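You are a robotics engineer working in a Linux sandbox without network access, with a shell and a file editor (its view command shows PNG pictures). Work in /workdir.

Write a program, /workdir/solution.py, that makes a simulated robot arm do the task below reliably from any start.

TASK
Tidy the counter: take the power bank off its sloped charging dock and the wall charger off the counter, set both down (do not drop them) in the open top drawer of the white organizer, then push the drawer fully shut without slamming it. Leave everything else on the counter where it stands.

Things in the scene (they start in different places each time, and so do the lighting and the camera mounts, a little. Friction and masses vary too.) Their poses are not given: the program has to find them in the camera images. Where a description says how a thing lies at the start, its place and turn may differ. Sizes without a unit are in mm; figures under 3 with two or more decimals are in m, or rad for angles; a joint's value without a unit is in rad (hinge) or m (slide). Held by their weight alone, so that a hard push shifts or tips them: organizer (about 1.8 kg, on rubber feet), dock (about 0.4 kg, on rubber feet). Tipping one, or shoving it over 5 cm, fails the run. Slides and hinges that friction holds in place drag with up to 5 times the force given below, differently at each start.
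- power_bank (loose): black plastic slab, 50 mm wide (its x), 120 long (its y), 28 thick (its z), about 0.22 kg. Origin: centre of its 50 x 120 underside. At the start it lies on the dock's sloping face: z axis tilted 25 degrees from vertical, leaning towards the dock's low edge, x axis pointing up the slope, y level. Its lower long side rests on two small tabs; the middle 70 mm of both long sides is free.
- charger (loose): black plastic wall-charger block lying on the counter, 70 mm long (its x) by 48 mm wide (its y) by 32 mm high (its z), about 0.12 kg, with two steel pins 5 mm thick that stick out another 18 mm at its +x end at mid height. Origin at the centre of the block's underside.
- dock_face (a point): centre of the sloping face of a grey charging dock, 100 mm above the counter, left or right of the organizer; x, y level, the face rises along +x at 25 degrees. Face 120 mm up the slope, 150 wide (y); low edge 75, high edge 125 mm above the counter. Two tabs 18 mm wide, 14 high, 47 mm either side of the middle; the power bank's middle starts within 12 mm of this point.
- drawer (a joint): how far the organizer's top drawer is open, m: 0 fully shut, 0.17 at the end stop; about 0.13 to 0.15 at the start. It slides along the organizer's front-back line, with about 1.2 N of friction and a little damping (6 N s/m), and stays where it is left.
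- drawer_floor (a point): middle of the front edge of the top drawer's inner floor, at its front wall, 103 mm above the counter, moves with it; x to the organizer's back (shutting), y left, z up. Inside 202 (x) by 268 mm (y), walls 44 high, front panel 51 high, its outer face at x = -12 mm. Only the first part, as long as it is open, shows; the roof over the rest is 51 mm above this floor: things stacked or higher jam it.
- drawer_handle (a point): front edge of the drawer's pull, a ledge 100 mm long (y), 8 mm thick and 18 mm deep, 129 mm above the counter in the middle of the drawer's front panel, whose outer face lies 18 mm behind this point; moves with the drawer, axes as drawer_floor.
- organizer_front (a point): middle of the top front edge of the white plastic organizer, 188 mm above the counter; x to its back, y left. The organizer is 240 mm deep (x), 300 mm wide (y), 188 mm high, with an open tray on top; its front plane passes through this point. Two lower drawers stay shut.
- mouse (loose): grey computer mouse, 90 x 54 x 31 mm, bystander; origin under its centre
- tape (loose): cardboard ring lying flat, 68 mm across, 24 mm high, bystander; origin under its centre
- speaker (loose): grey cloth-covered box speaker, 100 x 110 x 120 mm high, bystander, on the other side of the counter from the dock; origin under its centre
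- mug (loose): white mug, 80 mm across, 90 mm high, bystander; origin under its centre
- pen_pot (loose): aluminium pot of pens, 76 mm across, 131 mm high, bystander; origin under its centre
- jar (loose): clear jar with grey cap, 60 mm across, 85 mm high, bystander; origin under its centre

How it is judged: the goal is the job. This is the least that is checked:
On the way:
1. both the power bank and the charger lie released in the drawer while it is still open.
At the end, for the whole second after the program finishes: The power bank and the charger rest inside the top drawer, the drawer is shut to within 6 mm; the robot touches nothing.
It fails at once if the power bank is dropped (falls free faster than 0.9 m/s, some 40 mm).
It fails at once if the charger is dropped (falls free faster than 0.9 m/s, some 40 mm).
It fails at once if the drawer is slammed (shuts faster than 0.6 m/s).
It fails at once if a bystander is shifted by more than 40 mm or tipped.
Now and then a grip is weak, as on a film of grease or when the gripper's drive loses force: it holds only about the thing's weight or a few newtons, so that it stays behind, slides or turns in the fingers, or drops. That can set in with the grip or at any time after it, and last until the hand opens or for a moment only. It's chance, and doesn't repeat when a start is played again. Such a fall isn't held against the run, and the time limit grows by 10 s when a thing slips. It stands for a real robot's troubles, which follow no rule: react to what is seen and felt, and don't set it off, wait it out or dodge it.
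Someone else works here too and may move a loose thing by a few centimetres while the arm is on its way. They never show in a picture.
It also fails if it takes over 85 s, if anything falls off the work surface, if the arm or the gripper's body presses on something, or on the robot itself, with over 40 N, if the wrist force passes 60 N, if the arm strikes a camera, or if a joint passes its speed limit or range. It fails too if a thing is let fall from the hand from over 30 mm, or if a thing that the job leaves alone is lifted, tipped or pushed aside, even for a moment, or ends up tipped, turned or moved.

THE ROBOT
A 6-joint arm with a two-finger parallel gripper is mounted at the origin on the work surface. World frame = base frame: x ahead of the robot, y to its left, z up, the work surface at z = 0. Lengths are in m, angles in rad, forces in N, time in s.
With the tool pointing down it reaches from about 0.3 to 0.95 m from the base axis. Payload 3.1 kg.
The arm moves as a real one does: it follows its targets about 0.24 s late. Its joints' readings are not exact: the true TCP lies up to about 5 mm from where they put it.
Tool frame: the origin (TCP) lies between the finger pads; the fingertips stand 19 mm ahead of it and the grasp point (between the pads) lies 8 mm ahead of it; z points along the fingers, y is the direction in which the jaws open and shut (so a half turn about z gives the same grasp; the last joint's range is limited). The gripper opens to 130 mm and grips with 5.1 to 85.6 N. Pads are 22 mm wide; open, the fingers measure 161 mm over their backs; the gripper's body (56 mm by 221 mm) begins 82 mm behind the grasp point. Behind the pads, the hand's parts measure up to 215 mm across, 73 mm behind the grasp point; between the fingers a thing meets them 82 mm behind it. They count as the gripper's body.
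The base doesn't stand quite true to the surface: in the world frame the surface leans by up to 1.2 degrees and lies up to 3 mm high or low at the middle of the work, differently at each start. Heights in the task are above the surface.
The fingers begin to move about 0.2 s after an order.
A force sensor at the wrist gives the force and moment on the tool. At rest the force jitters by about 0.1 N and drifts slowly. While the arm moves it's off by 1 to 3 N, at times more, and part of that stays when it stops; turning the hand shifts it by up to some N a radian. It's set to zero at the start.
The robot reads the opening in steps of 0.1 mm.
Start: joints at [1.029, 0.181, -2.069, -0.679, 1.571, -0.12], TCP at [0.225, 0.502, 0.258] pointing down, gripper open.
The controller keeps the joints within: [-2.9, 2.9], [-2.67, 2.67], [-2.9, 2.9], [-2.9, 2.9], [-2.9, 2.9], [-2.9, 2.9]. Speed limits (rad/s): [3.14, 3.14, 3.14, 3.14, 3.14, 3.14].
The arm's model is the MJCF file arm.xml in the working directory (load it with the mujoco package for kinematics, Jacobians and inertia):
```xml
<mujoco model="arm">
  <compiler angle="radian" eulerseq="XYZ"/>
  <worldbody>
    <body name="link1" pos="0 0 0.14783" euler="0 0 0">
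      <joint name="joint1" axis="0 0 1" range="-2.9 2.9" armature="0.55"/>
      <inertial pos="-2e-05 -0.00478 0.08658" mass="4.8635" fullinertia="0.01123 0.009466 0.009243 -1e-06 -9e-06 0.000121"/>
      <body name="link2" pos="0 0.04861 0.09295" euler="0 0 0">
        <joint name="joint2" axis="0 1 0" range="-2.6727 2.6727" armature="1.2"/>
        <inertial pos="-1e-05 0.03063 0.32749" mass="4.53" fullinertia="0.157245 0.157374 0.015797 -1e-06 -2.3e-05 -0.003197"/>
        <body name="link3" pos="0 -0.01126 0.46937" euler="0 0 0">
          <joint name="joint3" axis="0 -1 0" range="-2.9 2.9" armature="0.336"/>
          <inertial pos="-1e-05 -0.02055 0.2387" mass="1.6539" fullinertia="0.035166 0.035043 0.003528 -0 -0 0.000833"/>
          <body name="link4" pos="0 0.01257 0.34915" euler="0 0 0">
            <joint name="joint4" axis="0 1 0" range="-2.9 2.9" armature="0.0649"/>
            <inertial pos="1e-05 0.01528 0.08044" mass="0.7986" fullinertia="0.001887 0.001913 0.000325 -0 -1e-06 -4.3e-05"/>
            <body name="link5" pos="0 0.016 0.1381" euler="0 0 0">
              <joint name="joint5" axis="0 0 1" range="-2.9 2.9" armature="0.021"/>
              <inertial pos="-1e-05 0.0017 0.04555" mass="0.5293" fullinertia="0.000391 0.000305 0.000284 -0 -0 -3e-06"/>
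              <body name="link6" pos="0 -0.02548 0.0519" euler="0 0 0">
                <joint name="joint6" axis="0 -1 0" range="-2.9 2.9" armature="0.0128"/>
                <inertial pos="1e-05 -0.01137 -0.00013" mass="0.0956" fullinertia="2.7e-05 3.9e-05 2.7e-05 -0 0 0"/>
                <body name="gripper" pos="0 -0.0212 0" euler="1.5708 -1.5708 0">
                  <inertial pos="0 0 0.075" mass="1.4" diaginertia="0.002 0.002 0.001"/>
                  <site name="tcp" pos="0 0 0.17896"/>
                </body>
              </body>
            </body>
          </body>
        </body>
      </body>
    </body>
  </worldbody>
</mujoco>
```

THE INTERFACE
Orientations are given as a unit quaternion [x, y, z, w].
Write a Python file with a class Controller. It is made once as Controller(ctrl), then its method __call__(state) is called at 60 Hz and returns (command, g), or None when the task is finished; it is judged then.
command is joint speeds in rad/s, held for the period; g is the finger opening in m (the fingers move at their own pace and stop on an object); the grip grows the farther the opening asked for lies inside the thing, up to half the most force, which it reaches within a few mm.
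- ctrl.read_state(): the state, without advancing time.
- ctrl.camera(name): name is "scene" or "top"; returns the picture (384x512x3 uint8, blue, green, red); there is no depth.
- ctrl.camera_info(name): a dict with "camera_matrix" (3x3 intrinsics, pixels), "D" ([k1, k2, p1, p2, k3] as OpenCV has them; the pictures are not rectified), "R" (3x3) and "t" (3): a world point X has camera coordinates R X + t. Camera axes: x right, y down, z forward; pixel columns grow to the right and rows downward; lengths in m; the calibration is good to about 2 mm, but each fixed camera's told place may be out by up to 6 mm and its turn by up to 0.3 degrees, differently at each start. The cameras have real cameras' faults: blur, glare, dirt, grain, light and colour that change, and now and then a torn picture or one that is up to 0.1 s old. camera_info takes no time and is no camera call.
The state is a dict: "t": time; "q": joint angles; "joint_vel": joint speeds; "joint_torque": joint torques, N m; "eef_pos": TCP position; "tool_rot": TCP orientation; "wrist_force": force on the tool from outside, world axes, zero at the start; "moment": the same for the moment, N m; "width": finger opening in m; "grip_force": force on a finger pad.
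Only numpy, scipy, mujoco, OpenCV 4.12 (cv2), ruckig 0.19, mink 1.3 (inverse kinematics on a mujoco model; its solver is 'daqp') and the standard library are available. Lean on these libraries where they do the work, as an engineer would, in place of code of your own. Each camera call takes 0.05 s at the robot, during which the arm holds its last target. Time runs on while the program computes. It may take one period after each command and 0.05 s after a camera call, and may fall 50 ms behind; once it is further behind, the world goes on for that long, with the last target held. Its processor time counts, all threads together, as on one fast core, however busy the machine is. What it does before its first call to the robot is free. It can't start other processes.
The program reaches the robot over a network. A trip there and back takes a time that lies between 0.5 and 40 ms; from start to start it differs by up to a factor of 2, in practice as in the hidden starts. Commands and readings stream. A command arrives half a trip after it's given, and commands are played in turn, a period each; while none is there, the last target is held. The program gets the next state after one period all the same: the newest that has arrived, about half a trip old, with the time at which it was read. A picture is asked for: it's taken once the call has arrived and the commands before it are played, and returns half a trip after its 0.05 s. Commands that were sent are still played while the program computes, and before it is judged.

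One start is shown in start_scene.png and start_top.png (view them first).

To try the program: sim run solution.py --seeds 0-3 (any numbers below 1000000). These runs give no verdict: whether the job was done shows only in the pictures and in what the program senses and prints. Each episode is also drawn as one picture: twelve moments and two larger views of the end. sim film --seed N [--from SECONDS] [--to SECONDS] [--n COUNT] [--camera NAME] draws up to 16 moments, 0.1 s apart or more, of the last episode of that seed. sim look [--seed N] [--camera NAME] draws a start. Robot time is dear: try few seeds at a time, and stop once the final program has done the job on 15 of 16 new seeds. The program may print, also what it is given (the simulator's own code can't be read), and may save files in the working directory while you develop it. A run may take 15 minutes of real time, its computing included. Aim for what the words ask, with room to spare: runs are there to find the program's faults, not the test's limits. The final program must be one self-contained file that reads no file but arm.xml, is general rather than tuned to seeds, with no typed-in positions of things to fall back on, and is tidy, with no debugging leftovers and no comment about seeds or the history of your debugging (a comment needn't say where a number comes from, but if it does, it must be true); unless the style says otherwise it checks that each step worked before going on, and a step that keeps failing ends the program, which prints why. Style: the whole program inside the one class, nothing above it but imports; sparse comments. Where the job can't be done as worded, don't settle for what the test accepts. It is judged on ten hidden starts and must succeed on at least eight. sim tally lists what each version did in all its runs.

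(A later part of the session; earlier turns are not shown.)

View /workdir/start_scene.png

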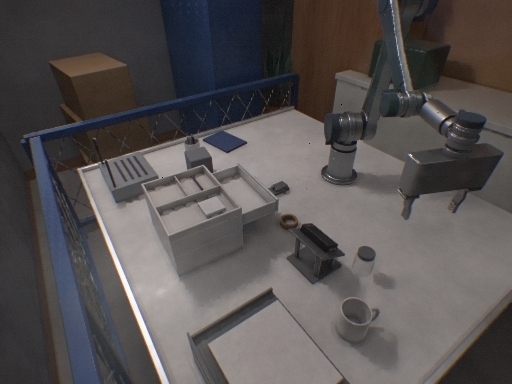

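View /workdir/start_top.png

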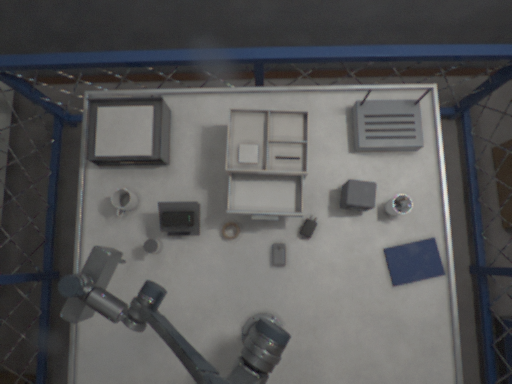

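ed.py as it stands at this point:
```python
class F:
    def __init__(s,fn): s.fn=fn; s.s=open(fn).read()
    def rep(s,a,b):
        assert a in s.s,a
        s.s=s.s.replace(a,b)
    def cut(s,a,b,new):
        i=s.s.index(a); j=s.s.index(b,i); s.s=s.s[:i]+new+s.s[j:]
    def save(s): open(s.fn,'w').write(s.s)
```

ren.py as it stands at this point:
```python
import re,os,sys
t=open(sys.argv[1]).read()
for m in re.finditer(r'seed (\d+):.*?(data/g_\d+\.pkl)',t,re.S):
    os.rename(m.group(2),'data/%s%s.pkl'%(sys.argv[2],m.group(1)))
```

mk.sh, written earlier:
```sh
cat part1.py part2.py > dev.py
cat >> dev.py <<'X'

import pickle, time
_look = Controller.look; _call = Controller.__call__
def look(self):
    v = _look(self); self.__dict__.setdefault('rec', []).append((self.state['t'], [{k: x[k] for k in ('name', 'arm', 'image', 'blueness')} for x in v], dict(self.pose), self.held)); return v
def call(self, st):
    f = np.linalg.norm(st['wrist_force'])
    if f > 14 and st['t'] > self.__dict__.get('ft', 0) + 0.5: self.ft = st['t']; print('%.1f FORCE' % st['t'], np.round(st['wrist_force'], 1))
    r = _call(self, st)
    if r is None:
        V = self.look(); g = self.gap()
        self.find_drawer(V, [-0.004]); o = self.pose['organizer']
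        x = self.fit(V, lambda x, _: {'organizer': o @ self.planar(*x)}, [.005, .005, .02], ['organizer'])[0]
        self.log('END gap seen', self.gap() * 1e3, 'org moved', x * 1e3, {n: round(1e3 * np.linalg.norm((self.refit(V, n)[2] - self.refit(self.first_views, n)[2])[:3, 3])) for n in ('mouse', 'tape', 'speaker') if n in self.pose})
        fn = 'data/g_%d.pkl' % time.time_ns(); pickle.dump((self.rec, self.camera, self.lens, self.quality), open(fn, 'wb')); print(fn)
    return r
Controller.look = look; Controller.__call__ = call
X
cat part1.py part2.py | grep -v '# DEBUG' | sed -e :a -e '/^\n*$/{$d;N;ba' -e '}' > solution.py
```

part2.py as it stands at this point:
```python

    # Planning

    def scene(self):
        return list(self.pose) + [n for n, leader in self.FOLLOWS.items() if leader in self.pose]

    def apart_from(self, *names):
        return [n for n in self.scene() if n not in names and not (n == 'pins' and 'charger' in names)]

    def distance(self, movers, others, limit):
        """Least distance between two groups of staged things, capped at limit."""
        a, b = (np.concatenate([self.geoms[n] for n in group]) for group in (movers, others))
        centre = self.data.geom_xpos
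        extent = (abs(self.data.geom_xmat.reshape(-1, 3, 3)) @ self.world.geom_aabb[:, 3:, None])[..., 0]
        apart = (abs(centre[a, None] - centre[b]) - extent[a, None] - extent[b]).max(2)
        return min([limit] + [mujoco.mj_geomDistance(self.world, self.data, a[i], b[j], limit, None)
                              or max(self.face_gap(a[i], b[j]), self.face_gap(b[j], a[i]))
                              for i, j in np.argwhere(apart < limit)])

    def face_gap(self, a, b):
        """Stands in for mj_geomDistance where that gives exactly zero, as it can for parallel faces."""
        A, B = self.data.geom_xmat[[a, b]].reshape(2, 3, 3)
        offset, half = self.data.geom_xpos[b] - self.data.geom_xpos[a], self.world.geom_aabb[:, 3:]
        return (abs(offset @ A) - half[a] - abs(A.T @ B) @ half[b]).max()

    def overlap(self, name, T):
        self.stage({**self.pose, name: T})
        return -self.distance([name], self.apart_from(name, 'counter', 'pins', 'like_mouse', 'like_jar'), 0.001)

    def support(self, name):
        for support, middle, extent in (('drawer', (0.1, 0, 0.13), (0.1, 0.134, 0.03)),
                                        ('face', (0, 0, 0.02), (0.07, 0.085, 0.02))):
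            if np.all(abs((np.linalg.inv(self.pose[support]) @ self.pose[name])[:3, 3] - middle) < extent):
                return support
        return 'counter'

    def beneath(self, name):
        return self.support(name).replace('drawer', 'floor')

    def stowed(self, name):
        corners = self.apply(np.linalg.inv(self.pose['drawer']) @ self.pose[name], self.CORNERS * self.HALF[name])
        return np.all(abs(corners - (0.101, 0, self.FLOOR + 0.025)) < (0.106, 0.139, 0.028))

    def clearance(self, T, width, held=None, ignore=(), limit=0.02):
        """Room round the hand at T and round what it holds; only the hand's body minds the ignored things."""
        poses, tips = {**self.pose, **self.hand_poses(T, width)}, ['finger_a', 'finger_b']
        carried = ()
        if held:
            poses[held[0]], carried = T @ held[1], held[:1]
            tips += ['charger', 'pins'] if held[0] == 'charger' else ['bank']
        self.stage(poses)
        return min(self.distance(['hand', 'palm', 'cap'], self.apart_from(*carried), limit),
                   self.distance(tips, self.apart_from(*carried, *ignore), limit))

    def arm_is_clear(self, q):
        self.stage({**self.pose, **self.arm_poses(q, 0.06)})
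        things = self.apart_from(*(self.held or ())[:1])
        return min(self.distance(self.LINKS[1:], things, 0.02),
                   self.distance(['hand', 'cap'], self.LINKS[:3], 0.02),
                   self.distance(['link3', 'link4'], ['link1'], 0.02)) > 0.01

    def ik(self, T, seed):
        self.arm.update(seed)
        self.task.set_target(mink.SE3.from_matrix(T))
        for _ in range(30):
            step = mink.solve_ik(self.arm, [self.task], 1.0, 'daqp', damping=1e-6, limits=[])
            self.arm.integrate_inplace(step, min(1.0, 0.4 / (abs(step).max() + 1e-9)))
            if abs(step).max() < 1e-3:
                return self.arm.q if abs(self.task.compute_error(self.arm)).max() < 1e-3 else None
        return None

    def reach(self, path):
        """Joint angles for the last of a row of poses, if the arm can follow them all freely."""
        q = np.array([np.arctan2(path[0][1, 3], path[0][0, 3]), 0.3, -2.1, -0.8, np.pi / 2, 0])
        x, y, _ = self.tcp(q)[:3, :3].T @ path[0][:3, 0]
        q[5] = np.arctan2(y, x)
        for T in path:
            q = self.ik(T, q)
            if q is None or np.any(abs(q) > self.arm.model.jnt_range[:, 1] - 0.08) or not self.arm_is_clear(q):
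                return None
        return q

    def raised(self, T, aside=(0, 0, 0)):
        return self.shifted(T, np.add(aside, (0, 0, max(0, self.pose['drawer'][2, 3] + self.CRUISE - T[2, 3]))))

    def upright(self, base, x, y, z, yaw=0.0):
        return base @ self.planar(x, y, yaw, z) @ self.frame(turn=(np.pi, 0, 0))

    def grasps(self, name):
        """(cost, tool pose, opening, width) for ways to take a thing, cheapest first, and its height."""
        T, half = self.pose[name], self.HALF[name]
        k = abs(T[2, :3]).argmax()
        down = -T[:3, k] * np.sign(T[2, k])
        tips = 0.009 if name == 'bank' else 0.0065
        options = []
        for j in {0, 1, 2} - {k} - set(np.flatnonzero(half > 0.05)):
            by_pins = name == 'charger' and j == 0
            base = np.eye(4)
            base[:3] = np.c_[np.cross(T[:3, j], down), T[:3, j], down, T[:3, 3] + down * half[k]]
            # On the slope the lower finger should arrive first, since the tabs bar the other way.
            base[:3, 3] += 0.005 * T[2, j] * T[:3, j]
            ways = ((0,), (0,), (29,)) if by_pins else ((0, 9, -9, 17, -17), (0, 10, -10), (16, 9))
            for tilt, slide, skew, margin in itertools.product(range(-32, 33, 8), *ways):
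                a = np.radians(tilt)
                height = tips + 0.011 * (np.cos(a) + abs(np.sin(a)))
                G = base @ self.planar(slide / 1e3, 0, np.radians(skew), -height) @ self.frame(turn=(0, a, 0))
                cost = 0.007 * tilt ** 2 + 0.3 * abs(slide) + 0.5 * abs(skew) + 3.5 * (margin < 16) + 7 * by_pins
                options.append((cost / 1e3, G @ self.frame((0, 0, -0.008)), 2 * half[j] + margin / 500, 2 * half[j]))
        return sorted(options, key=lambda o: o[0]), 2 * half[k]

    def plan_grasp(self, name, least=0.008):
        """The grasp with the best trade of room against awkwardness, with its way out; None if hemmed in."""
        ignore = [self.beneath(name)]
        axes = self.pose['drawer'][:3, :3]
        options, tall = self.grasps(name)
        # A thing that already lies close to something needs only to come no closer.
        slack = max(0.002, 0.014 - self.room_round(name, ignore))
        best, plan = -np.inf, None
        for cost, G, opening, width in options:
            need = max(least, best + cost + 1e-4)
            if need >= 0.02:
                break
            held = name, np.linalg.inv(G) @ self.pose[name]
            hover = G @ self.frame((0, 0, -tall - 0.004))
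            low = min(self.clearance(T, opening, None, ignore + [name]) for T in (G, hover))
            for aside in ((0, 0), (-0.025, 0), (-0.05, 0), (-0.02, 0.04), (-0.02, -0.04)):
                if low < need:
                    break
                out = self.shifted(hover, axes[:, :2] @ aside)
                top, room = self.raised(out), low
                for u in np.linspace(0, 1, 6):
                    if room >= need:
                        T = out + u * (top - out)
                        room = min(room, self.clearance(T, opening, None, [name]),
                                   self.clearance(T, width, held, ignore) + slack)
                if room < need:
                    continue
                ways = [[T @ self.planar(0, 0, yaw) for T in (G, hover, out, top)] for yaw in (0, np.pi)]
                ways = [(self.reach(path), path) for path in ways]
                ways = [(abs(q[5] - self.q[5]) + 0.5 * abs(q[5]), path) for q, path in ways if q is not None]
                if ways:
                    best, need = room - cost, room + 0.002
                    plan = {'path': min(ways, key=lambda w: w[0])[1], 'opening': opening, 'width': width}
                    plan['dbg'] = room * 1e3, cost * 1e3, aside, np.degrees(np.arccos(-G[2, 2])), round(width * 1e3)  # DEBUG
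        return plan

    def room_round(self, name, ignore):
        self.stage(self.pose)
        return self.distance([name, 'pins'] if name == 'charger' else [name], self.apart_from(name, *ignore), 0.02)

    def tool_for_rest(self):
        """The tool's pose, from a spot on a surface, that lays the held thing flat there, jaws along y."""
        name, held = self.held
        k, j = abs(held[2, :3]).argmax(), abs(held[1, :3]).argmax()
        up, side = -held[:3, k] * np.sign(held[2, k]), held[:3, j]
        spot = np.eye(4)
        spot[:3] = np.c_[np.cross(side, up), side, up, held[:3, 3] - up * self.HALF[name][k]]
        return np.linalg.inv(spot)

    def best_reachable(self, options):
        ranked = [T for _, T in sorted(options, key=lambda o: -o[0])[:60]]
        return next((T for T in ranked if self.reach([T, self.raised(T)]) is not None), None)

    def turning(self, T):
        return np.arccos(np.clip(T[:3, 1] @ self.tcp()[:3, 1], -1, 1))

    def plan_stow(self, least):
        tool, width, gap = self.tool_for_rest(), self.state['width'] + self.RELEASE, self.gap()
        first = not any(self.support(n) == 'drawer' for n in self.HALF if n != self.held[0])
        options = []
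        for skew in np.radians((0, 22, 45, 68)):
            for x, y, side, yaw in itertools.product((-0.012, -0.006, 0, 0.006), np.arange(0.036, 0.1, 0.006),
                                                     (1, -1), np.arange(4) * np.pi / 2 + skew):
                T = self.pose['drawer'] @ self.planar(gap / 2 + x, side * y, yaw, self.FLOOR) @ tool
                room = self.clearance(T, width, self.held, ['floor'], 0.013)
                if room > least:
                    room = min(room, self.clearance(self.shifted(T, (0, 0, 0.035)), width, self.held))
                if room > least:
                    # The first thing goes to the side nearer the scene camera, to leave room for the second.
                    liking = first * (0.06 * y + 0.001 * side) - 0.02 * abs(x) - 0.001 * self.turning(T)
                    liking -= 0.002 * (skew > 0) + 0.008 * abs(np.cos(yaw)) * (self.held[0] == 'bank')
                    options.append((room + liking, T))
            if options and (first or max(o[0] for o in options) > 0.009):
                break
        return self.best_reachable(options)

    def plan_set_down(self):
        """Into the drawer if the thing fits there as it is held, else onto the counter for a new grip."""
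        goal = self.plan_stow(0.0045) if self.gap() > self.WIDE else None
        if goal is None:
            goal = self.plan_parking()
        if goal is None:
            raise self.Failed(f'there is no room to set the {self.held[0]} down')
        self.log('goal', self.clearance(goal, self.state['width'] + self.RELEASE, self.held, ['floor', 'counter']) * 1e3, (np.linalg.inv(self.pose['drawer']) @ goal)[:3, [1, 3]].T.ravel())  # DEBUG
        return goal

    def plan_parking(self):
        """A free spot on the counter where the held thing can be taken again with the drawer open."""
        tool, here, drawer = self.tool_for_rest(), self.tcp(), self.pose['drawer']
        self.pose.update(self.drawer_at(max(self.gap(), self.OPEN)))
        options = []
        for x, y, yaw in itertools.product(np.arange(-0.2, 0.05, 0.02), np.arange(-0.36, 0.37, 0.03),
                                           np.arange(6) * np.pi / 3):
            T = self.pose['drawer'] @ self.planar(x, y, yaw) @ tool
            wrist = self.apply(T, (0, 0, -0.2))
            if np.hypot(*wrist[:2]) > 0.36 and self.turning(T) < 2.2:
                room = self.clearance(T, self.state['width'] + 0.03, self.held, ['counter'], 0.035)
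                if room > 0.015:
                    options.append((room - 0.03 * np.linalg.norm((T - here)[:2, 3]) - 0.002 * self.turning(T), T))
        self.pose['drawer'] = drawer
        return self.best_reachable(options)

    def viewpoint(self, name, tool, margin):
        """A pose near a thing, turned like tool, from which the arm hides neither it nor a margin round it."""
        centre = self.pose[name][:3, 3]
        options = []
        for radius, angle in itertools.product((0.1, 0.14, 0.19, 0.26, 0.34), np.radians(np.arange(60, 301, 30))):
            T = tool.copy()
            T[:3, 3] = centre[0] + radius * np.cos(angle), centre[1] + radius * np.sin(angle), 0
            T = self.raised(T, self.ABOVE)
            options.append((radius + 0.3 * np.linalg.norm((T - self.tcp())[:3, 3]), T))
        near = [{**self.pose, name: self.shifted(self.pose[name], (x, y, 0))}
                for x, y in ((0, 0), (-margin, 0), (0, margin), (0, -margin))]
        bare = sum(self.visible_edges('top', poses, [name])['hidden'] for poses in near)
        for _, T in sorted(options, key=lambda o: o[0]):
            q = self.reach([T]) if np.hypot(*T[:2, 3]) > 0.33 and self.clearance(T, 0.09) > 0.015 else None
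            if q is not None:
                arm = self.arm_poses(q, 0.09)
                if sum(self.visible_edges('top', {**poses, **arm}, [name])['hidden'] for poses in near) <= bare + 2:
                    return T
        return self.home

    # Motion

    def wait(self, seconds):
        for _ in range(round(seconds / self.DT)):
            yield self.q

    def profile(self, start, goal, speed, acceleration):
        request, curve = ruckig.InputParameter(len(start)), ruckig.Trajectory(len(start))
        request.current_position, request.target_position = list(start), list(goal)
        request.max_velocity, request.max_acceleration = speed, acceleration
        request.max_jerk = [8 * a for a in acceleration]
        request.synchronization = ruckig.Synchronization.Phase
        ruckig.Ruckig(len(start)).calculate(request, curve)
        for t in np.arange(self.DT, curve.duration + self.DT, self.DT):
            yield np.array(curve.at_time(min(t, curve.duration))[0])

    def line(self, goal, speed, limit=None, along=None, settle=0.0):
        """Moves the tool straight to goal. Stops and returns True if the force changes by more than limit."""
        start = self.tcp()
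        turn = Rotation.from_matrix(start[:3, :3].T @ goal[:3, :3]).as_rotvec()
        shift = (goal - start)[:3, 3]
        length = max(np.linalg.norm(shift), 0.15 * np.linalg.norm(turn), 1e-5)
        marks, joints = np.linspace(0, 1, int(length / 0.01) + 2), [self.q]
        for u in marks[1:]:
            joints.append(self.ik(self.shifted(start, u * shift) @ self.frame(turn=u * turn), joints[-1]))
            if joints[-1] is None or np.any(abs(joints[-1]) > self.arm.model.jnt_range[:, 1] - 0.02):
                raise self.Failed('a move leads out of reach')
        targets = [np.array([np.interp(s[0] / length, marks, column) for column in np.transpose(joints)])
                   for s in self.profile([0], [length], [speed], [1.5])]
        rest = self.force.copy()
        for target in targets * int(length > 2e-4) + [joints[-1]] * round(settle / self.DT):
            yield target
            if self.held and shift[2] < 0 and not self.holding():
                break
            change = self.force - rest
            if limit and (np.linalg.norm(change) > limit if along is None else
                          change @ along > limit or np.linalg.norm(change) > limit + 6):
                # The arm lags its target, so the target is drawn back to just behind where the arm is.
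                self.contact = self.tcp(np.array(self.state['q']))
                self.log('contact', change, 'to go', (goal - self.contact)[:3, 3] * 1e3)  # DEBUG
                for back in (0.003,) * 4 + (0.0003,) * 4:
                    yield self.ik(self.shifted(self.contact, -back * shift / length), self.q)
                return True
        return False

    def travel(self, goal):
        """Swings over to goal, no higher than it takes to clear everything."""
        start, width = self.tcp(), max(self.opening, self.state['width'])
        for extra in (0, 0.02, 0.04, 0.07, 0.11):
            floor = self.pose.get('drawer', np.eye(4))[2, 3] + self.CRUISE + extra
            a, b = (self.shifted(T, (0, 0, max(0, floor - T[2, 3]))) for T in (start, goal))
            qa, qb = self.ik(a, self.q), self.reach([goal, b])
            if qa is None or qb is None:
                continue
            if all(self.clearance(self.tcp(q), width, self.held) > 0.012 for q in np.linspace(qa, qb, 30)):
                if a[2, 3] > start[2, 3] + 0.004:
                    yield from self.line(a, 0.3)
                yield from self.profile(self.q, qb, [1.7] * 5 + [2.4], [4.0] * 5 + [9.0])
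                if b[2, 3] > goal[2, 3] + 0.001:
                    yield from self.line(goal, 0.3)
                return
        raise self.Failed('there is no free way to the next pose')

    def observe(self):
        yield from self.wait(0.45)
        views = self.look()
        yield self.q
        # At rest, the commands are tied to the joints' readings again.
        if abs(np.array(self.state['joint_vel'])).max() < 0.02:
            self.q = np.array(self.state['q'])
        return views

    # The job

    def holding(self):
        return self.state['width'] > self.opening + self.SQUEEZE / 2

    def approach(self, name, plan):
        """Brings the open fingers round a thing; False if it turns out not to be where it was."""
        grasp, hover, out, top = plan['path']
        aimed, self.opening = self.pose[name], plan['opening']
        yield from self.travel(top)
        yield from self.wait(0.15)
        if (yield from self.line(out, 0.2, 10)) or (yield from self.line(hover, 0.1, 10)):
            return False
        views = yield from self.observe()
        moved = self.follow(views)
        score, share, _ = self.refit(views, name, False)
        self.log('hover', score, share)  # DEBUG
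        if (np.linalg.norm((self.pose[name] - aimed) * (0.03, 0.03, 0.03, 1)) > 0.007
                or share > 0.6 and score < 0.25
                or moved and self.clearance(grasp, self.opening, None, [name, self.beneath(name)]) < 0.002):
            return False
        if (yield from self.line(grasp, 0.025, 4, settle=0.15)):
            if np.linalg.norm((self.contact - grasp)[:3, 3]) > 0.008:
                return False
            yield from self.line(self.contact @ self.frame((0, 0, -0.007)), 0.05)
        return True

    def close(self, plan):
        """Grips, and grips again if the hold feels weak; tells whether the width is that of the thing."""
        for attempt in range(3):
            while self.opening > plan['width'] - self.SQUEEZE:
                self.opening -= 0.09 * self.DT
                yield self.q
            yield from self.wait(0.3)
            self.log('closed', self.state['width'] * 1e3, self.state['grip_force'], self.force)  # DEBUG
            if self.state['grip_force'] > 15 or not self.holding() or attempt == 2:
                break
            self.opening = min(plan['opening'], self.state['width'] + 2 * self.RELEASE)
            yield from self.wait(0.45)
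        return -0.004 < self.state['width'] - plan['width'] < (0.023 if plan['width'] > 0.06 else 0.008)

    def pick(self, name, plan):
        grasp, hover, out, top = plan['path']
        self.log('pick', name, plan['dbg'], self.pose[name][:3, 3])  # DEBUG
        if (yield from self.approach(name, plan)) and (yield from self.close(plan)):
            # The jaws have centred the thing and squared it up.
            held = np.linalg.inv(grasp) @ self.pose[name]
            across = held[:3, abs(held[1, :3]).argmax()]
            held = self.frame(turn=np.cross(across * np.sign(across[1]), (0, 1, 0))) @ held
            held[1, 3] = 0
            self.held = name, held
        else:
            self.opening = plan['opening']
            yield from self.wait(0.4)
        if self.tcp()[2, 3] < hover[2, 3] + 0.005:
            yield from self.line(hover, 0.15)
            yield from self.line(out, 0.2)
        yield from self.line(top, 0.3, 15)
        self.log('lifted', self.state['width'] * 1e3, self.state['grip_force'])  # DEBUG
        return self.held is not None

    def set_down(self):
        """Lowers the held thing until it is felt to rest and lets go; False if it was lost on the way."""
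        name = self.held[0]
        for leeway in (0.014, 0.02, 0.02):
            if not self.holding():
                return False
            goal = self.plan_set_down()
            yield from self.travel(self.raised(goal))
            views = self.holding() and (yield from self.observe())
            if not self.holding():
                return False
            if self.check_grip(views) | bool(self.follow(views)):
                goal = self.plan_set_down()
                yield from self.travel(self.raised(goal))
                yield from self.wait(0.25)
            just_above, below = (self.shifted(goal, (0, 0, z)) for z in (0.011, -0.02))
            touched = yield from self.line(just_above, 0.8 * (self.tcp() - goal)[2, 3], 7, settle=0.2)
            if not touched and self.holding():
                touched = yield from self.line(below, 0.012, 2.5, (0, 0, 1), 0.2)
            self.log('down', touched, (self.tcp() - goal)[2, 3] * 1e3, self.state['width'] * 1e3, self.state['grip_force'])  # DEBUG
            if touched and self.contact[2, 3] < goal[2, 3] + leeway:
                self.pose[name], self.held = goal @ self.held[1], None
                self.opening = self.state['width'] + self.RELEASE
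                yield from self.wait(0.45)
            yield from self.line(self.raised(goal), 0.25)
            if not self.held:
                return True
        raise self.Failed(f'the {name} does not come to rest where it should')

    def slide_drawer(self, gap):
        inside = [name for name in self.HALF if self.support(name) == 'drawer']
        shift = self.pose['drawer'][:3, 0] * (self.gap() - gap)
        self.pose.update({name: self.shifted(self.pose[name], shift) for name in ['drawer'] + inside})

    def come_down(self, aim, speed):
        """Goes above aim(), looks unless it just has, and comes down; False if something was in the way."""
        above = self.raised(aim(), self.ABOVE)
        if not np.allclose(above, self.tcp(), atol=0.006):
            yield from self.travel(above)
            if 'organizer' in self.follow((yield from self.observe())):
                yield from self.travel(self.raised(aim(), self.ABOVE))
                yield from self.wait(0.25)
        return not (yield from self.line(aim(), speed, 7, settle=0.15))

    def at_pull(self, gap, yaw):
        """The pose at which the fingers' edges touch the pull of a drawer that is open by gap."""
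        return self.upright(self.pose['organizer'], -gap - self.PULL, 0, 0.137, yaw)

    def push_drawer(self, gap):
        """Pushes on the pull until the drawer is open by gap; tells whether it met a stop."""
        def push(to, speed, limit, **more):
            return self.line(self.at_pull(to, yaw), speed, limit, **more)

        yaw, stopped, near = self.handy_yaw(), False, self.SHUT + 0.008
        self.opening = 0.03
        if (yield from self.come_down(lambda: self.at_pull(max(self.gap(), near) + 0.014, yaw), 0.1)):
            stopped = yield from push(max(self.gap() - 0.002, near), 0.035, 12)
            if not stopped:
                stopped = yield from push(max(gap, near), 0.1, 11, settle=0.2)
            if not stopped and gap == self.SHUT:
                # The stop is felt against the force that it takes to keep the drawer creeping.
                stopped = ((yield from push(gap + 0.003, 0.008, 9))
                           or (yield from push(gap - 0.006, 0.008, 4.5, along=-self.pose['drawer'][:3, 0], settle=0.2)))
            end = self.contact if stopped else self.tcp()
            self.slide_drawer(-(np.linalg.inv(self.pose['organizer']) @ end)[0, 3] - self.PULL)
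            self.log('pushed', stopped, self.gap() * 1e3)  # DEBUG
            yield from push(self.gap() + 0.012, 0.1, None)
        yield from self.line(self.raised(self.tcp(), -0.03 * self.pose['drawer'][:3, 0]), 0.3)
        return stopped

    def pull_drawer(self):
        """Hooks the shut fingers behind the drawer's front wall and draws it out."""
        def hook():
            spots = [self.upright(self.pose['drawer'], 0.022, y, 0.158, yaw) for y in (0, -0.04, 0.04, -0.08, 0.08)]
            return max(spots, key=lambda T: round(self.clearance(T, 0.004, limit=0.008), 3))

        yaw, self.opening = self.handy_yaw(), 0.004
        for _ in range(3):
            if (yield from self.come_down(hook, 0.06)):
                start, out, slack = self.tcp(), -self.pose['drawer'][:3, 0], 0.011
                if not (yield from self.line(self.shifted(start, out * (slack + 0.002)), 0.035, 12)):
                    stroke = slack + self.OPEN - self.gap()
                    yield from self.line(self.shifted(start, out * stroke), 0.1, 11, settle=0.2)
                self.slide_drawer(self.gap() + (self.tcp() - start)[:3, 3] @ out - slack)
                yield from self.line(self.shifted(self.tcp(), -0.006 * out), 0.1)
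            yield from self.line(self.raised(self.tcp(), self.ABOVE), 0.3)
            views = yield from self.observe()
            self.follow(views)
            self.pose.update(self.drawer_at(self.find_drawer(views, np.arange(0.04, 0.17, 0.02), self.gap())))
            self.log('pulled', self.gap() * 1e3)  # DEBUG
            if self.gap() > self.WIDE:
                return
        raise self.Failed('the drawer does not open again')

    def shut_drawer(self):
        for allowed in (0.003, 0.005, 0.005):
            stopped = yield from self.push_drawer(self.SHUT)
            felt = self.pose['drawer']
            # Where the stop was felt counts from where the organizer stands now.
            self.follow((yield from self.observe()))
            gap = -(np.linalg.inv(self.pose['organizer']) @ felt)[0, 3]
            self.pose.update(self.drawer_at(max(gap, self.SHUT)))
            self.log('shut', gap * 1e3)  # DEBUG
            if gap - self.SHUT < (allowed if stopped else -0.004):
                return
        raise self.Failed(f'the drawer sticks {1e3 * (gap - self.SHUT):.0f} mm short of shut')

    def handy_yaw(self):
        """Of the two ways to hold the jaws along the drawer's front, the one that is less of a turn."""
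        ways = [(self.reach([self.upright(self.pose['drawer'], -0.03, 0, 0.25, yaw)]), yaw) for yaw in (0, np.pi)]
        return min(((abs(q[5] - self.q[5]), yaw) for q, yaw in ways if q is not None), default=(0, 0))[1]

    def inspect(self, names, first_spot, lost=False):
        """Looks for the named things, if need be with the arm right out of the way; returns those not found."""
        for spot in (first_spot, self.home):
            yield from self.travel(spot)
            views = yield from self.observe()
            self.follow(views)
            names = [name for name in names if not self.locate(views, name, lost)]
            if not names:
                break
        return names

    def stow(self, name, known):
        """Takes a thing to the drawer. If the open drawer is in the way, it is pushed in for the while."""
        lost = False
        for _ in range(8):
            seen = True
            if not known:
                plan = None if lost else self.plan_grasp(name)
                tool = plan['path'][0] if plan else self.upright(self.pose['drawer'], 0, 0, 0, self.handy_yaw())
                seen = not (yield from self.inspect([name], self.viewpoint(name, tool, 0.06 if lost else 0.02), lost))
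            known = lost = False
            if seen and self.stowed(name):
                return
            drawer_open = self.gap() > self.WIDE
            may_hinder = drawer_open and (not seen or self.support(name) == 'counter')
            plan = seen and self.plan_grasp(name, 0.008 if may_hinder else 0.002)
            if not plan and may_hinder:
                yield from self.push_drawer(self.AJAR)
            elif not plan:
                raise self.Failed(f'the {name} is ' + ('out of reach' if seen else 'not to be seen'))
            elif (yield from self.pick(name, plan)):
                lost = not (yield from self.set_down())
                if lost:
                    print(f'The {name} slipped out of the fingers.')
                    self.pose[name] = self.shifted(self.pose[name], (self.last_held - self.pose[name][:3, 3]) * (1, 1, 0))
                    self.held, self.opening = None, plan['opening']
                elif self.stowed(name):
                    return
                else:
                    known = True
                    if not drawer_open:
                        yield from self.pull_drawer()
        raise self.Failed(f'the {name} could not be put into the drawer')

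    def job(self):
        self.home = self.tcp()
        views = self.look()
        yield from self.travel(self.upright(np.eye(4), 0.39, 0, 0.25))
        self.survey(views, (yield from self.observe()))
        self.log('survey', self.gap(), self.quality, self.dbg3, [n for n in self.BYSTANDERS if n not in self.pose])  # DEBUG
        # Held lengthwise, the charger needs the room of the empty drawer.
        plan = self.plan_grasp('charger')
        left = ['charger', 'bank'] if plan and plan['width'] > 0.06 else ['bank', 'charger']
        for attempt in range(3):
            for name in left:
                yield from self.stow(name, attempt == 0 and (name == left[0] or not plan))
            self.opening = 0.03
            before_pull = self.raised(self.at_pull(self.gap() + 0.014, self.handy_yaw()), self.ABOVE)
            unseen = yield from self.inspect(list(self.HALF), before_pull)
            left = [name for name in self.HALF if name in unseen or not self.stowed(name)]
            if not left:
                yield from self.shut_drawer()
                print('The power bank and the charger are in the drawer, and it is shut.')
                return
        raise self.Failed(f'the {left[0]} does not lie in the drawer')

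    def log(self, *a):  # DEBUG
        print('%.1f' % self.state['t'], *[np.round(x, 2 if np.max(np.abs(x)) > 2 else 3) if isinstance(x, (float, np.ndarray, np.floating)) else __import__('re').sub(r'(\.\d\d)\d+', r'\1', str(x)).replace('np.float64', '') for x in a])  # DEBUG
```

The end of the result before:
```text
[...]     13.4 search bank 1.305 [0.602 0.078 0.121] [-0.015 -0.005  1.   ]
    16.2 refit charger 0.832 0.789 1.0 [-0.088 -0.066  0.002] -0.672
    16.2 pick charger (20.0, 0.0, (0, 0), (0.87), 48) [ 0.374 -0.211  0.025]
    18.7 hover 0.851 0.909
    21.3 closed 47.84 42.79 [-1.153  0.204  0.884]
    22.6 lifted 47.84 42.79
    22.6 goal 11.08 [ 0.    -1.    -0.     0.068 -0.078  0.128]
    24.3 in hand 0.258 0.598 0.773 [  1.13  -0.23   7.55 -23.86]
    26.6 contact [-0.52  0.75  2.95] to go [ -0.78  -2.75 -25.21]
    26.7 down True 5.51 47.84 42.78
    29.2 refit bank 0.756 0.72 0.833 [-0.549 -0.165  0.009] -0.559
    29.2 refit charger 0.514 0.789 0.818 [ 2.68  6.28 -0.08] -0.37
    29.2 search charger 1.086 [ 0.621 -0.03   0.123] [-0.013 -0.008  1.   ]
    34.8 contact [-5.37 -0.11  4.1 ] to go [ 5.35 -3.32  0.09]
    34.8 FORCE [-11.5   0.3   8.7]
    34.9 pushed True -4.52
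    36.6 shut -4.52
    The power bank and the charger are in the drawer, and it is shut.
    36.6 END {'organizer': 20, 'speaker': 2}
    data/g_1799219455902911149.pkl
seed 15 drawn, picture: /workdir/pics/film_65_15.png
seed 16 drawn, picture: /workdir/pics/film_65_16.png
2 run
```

```bash
cd /workdir; python - <<'E'
from ed import F
f=F('part2.py')
f.cut("        yield self.q\n        # At rest","    # The job","        yield self.q\n        return views\n\n")
f.rep("        self.log('survey'","""        # Now that the arm is at rest, the commands are tied to the joints' readings.
        yield from self.wait(0.05)
        self.q = np.array(self.state['q'])
        self.log('survey'""")
f.cut("            may_hinder =","                yield from self.push_drawer(self.AJAR)","""            plan = seen and self.plan_grasp(name)
            if seen and not plan and not (drawer_open and self.drawer_hinders(name)):
                plan = self.plan_grasp(name, 0.002)
            if not plan and drawer_open and (not seen or self.support(name) == 'counter'):
""")
f.rep("    def room_round(","""    def drawer_hinders(self, name):
        drawer = self.pose['drawer']
        if self.support(name) != 'counter':
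            return False
        self.pose.update(self.drawer_at(self.AJAR))
        plan = self.plan_grasp(name)
        self.pose['drawer'] = drawer
        return plan is not None

    def room_round(""")
f.rep("self.state['grip_force'], self.force)  # DEBUG","self.state['grip_force'], self.force, (self.tcp(np.array(self.state['q'])) - self.tcp())[:3, 3] * 1e3)  # DEBUG")
f.save()
E
sh mk.sh; for s in 21 24 37 0; do sim run dev.py --seeds $s-$s; done | tee r.log; python ren.py r.log r
```

```text
seed 21: ran (66.85 s, 3.73 s of it while the program computed)
  peaks (forces smoothed over 0.04 s; joint_speed as a share of its limit): {'wrist_N': 16.44, 'joint_speed': 0.75}
  printed:
    3.9 survey 0.137 {'bank': (0.58), 'charger': (0.88)} [0.53, 0.32, 0.27, 0.19, 0.16] []
    3.9 pick bank (20.0, 0.0, (0, 0), (23.58), 50) [0.472 0.219 0.112]
    6.7 hover 0.64 0.9
    9.1 closed 49.79 42.71 [-1.519 -0.118  0.29 ] [-0.063  0.038 -0.01 ]
    10.1 lifted 49.79 42.7
    10.1 goal 10.74 [ 1.    -0.     0.     0.057  0.06   0.131]
    12.1 in hand 0.758 0.757 0.9 [ 0.78  0.08  0.49 20.2 ]
    14.7 contact [-0.89  0.48  2.56] to go [ -0.18   0.1  -20.95]
    14.8 down True 1.253 49.79 42.7
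    21.1 pushed False 46.0
    23.7 refit charger 0.887 0.889 1.0 [-0.013  0.059 -0.   ] -0.614
    23.7 pick charger (16.87, 7.0, (0, 0), (1.42), 70) [0.538 0.094 0.017]
    26.4 hover 0.56 0.636
    29.3 closed 87.05 42.79 [-0.655 -0.625  1.008] [0.041 0.237 0.101]
    30.6 lifted 87.05 42.79
    30.6 goal 20.0 [ 0.    -1.    -0.    -0.194 -0.03   0.026]
    32.6 in hand 0.718 0.73 0.727 [ 0.39  1.97 -0.32 45.77]
    35.7 contact [-0.35  1.15  3.7 ] to go [ -0.48   0.14 -17.89]
    35.8 down True -1.811 87.05 42.79
    39.0 moved bank 0.281 0.556 0.467 [array([-23.,  17.])]
    43.9 moved bank 0.307 0.621 0.867 [array([24., -4.])]
    43.9 pulled 140.83
    43.9 pick charger (20.0, 7.0, (0, 0), (1.42), 70) [ 0.36  -0.101  0.022]
    46.7 moved bank 0.63 0.825 1.0 [array([ -1., -13.])]
    46.7 hover 0.58 0.409
    49.5 closed 87.05 42.8 [ 0.054 -0.832  0.676] [ 0.071 -0.051  0.03 ]
    50.8 lifted 87.05 42.8
    50.8 goal 5.5 [-1.     0.     0.     0.07  -0.042  0.128]
    53.0 in hand 0.694 0.823 0.864 [  0.46  10.06   4.52 -29.55]
    55.3 contact [-1.04  0.24  2.52] to go [ -0.32   0.03 -24.71]
    55.4 down True 5.01 87.05 42.8
    58.3 refit bank 0.784 0.583 1.0 [-0.059 -0.399  0.004] -0.542
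    58.3 refit charger 0.691 0.889 1.0 [-4.03  0.44  0.09] -0.661
    63.3 contact [-4.89  0.67  3.77] to go [ 6.18 -0.91 -0.02]
    63.3 FORCE [-10.3   1.4   9.5]
    63.4 pushed True -3.76
    65.1 shut -3.76
    The power bank and the charger are in the drawer, and it is shut.
    65.1 END {'organizer': 0, 'tape': 0, 'speaker': 0}
    data/g_1799219544812630600.pkl
seed 21 drawn, picture: /workdir/pics/film_66_21.png
1 run
seed 24: ran (70.08 s, 3.94 s of it while the program computed)
  peaks (forces smoothed over 0.04 s; joint_speed as a share of its limit): {'wrist_N': 16.84, 'joint_speed': 0.76}; upsets: ['organizer was moved 35 mm at 12.5 s']
  printed:
    3.9 survey 0.137 {'bank': (0.75), 'charger': (0.80)} [0.67, 0.3, 0.24, 0.24, 0.21] []
    3.9 pick bank (20.0, 0.0, (0, 0), (25.04), 50) [0.467 0.25  0.116]
    6.7 hover 0.734 0.933
    9.1 closed 49.79 42.74 [-0.469 -0.701  0.328] [0.077 0.097 0.141]
    10.0 lifted 49.79 42.72
    10.0 goal 10.44 [ 1.    -0.    -0.     0.056  0.06   0.131]
    12.0 in hand 0.72 0.734 0.9 [ 1.53 -0.08  1.4  10.75]
    12.9 contact [-2.7   0.18  6.9 ] to go [ -0.76   0.26 -32.87]
    13.1 down True 44.17 49.79 42.79
    13.5 goal 10.44 [ 1.    -0.    -0.     0.056  0.06   0.131]
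    14.4 in hand 0.602 0.727 0.933 [ 0.43  0.11  1.11 90.97]
    14.4 moved organizer 0.17 0.39 0.827 [array([-31., -14.]), array([-34., -14.])]
    14.4 goal 11.48 [ 1.    -0.    -0.     0.057  0.06   0.131]
    17.5 contact [-0.39  0.32  2.82] to go [ -0.32   0.22 -24.93]
    17.6 down True 5.23 49.79 42.8
    23.9 pushed False 46.0
    26.5 refit charger 0.804 0.803 1.0 [-0.016  0.085  0.001] -0.795
    26.5 pick charger ((4.37), 5.44, (0, 0), (7.71), 48) [0.527 0.077 0.018]
    30.1 hover 0.759 0.727
    32.6 closed 51.95 38.62 [0.954 0.58  0.557] [0.055 0.116 0.098]
    33.9 lifted 51.95 38.67
    33.9 goal 20.0 [-0.866  0.501 -0.    -0.213  0.271  0.027]
    36.1 in hand 0.587 0.618 0.818 [   4.36   -2.37   -6.23 -277.85]
    39.2 contact [-0.77 -0.36  3.03] to go [ -0.31  -0.07 -17.27]
    39.3 down True -2.43 51.95 38.65
    42.5 moved charger 0.54 0.861 1.0 [array([-2., -2.])]
    47.4 pulled 143.94
    47.4 pick charger (20.0, 3.14, (0, 0), (7.51), 48) [0.312 0.145 0.019]
    50.6 hover 0.851 0.773
    53.1 closed 47.84 42.67 [0.929 0.214 0.42 ] [0.061 0.028 0.061]
    54.4 lifted 47.84 42.66
    54.4 goal 14.47 [-0.     1.     0.     0.082 -0.054  0.13 ]
    56.3 in hand 0.648 0.844 0.818 [  0.34   0.1    5.87 -30.7 ]
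    58.6 contact [-0.68  0.27  3.28] to go [ -0.12   0.04 -23.93]
    58.8 down True 4.23 47.84 42.63
    61.4 refit bank 0.71 0.752 1.0 [-4.25  0.96  0.01] -0.858
    61.4 refit charger 0.816 0.803 1.0 [1.241 1.929 0.017] -1.02
    66.5 FORCE [-10.6  -1.6   9.6]
    66.5 contact [-5.5  -1.23  4.22] to go [5.59 0.26 0.13]
    66.6 pushed True -4.41
    68.3 shut -4.41
    The power bank and the charger are in the drawer, and it is shut.
    68.3 END {'organizer': 35, 'tape': 1}
    data/g_1799219622376705337.pkl
seed 24 drawn, picture: /workdir/pics/film_67_24.png
1 run
seed 37: ran (65.71 s, 3.09 s of it while the program computed)
  peaks (forces smoothed over 0.04 s; joint_speed as a share of its limit): {'wrist_N': 18.0, 'joint_speed': 0.74}
  printed:
    3.8 survey 0.132 {'bank': (0.76), 'charger': (0.82)} [0.59, 0.27, 0.26, 0.05, 0.01] []
    3.8 pick bank (20.0, 0.0, (0, 0), (23.73), 50) [0.5   0.255 0.106]
    6.5 hover 0.71 0.9
    8.9 closed 49.9 42.69 [ 0.451 -0.321  0.512] [0.278 0.039 0.31 ]
    9.9 lifted 49.9 42.65
    9.9 goal 8.0 [ 1.    -0.    -0.     0.066  0.066  0.131]
    11.8 in hand 0.757 0.772 0.867 [ 2.48  0.26  0.77 32.07]
    14.4 contact [-0.43  0.36  2.9 ] to go [ -0.4    0.2  -21.01]
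    14.6 down True 1.306 49.9 42.65
    20.6 pushed False 46.0
    23.4 refit charger 0.809 0.825 1.0 [-0.186 -0.441  0.014] -1.03
    23.4 pick charger (18.43, 4.03, (0, 0), (22.17), 48) [0.529 0.066 0.015]
    26.0 hover 0.759 1.0
    28.6 closed 47.84 42.75 [ 0.259  0.27  -0.363] [ 0.26  -0.057  0.103]
    29.9 lifted 47.84 42.75
    29.9 goal 20.0 [-0.866 -0.5    0.    -0.196  0.123  0.028]
    31.9 in hand 0.797 0.857 0.682 [ -2.9    0.31   1.   -19.87]
    35.0 contact [-1.07 -0.15  3.59] to go [ -0.17  -0.04 -17.4 ]
    35.2 down True -2.3 47.84 42.75
    43.4 pulled 142.86
    43.4 pick charger (18.33, 1.79, (0, 0), (16.33), 48) [0.407 0.027 0.019]
    46.4 hover 0.731 0.773
    49.0 closed 47.84 42.73 [1.126 0.324 0.172] [0.037 0.05  0.061]
    50.2 lifted 47.84 42.72
    50.2 goal 17.55 [-0.    -1.    -0.     0.069 -0.054  0.131]
    52.1 in hand 0.453 0.825 0.818 [-3.76 -0.39  7.79 16.91]
    54.2 contact [-1.22  0.65  2.53] to go [ -0.38   0.12 -27.3 ]
    54.4 down True 7.6 47.84 42.73
    57.0 refit bank 0.629 0.761 1.0 [-1.314  1.432  0.004] -0.685
    57.0 refit charger 0.859 0.825 0.727 [-0.084  1.458 -0.029] -0.92
    62.1 contact [-4.49 -1.04  4.18] to go [ 4.62  0.39 -0.1 ]
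    62.1 FORCE [-10.8  -0.8  10.5]
    62.3 pushed True -5.37
    64.0 shut -5.37
    The power bank and the charger are in the drawer, and it is shut.
    64.0 END {'organizer': 1, 'mouse': 1, 'speaker': 1}
    data/g_1799219692156117927.pkl
seed 37 drawn, picture: /workdir/pics/film_68_37.png
1 run
seed 0: ran (40.83 s, 2.18 s of it while the program computed)
  peaks (forces smoothed over 0.04 s; joint_speed as a share of its limit): {'wrist_N': 15.77, 'joint_speed': 0.7}
  printed:
    3.9 survey 0.143 {'bank': (0.65), 'charger': (0.80)} [0.47, 0.25, 0.12, 0.12, 0.11] ['pen_pot']
    3.9 pick bank (20.0, 0.44, (0, 0), (25.81), 50) [0.497 0.316 0.117]
    6.5 hover 0.652 0.833
    8.9 closed 49.79 42.76 [-1.03 -0.62  2.08] [ 0.61  -0.256  0.536]
    9.8 lifted 49.79 42.76
    9.8 goal 12.02 [ 1.    -0.    -0.     0.06   0.059  0.132]
    11.8 in hand 0.593 0.63 0.833 [-0.58 -1.27  1.86 14.73]
    14.3 contact [-0.68 -0.12  3.24] to go [ -0.19  -0.03 -22.4 ]
    14.4 down True 2.7 49.79 42.76
    17.2 refit charger 0.76 0.804 1.0 [-0.47  -0.188  0.003] -0.853
    17.2 pick charger (20.0, 4.03, (0, 0), (23.54), 48) [0.394 0.186 0.019]
    19.9 hover 0.704 0.682
    22.5 closed 47.84 35.87 [-1.4   -0.671 -0.465] [-0.011  0.112  0.045]
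    23.8 lifted 47.84 23.8
    23.8 goal 12.65 [-0.    -1.     0.     0.069 -0.072  0.131]
    26.7 in hand 0.8 0.849 0.773 [-1.41 -0.09  3.43 20.22]
    29.1 contact [-0.46 -0.25  3.06] to go [ -0.07   0.03 -22.93]
    29.3 down True 3.23 47.84 23.8
    32.0 refit bank 0.599 0.658 0.967 [-0.323 -0.009  0.002] -0.662
    32.0 refit charger 0.738 0.804 1.0 [-2.26  0.06  0.02] -0.819
    37.3 contact [-5.08  0.83  4.41] to go [ 4.36 -0.6   0.16]
    37.3 FORCE [-10.9   1.   10.3]
    37.4 pushed True -5.6
    39.1 shut -5.6
    The power bank and the charger are in the drawer, and it is shut.
    39.1 END {'organizer': 1, 'speaker': 1}
    data/g_1799219738906908451.pkl
seed 0 drawn, picture: /workdir/pics/film_69_0.png
1 run
```

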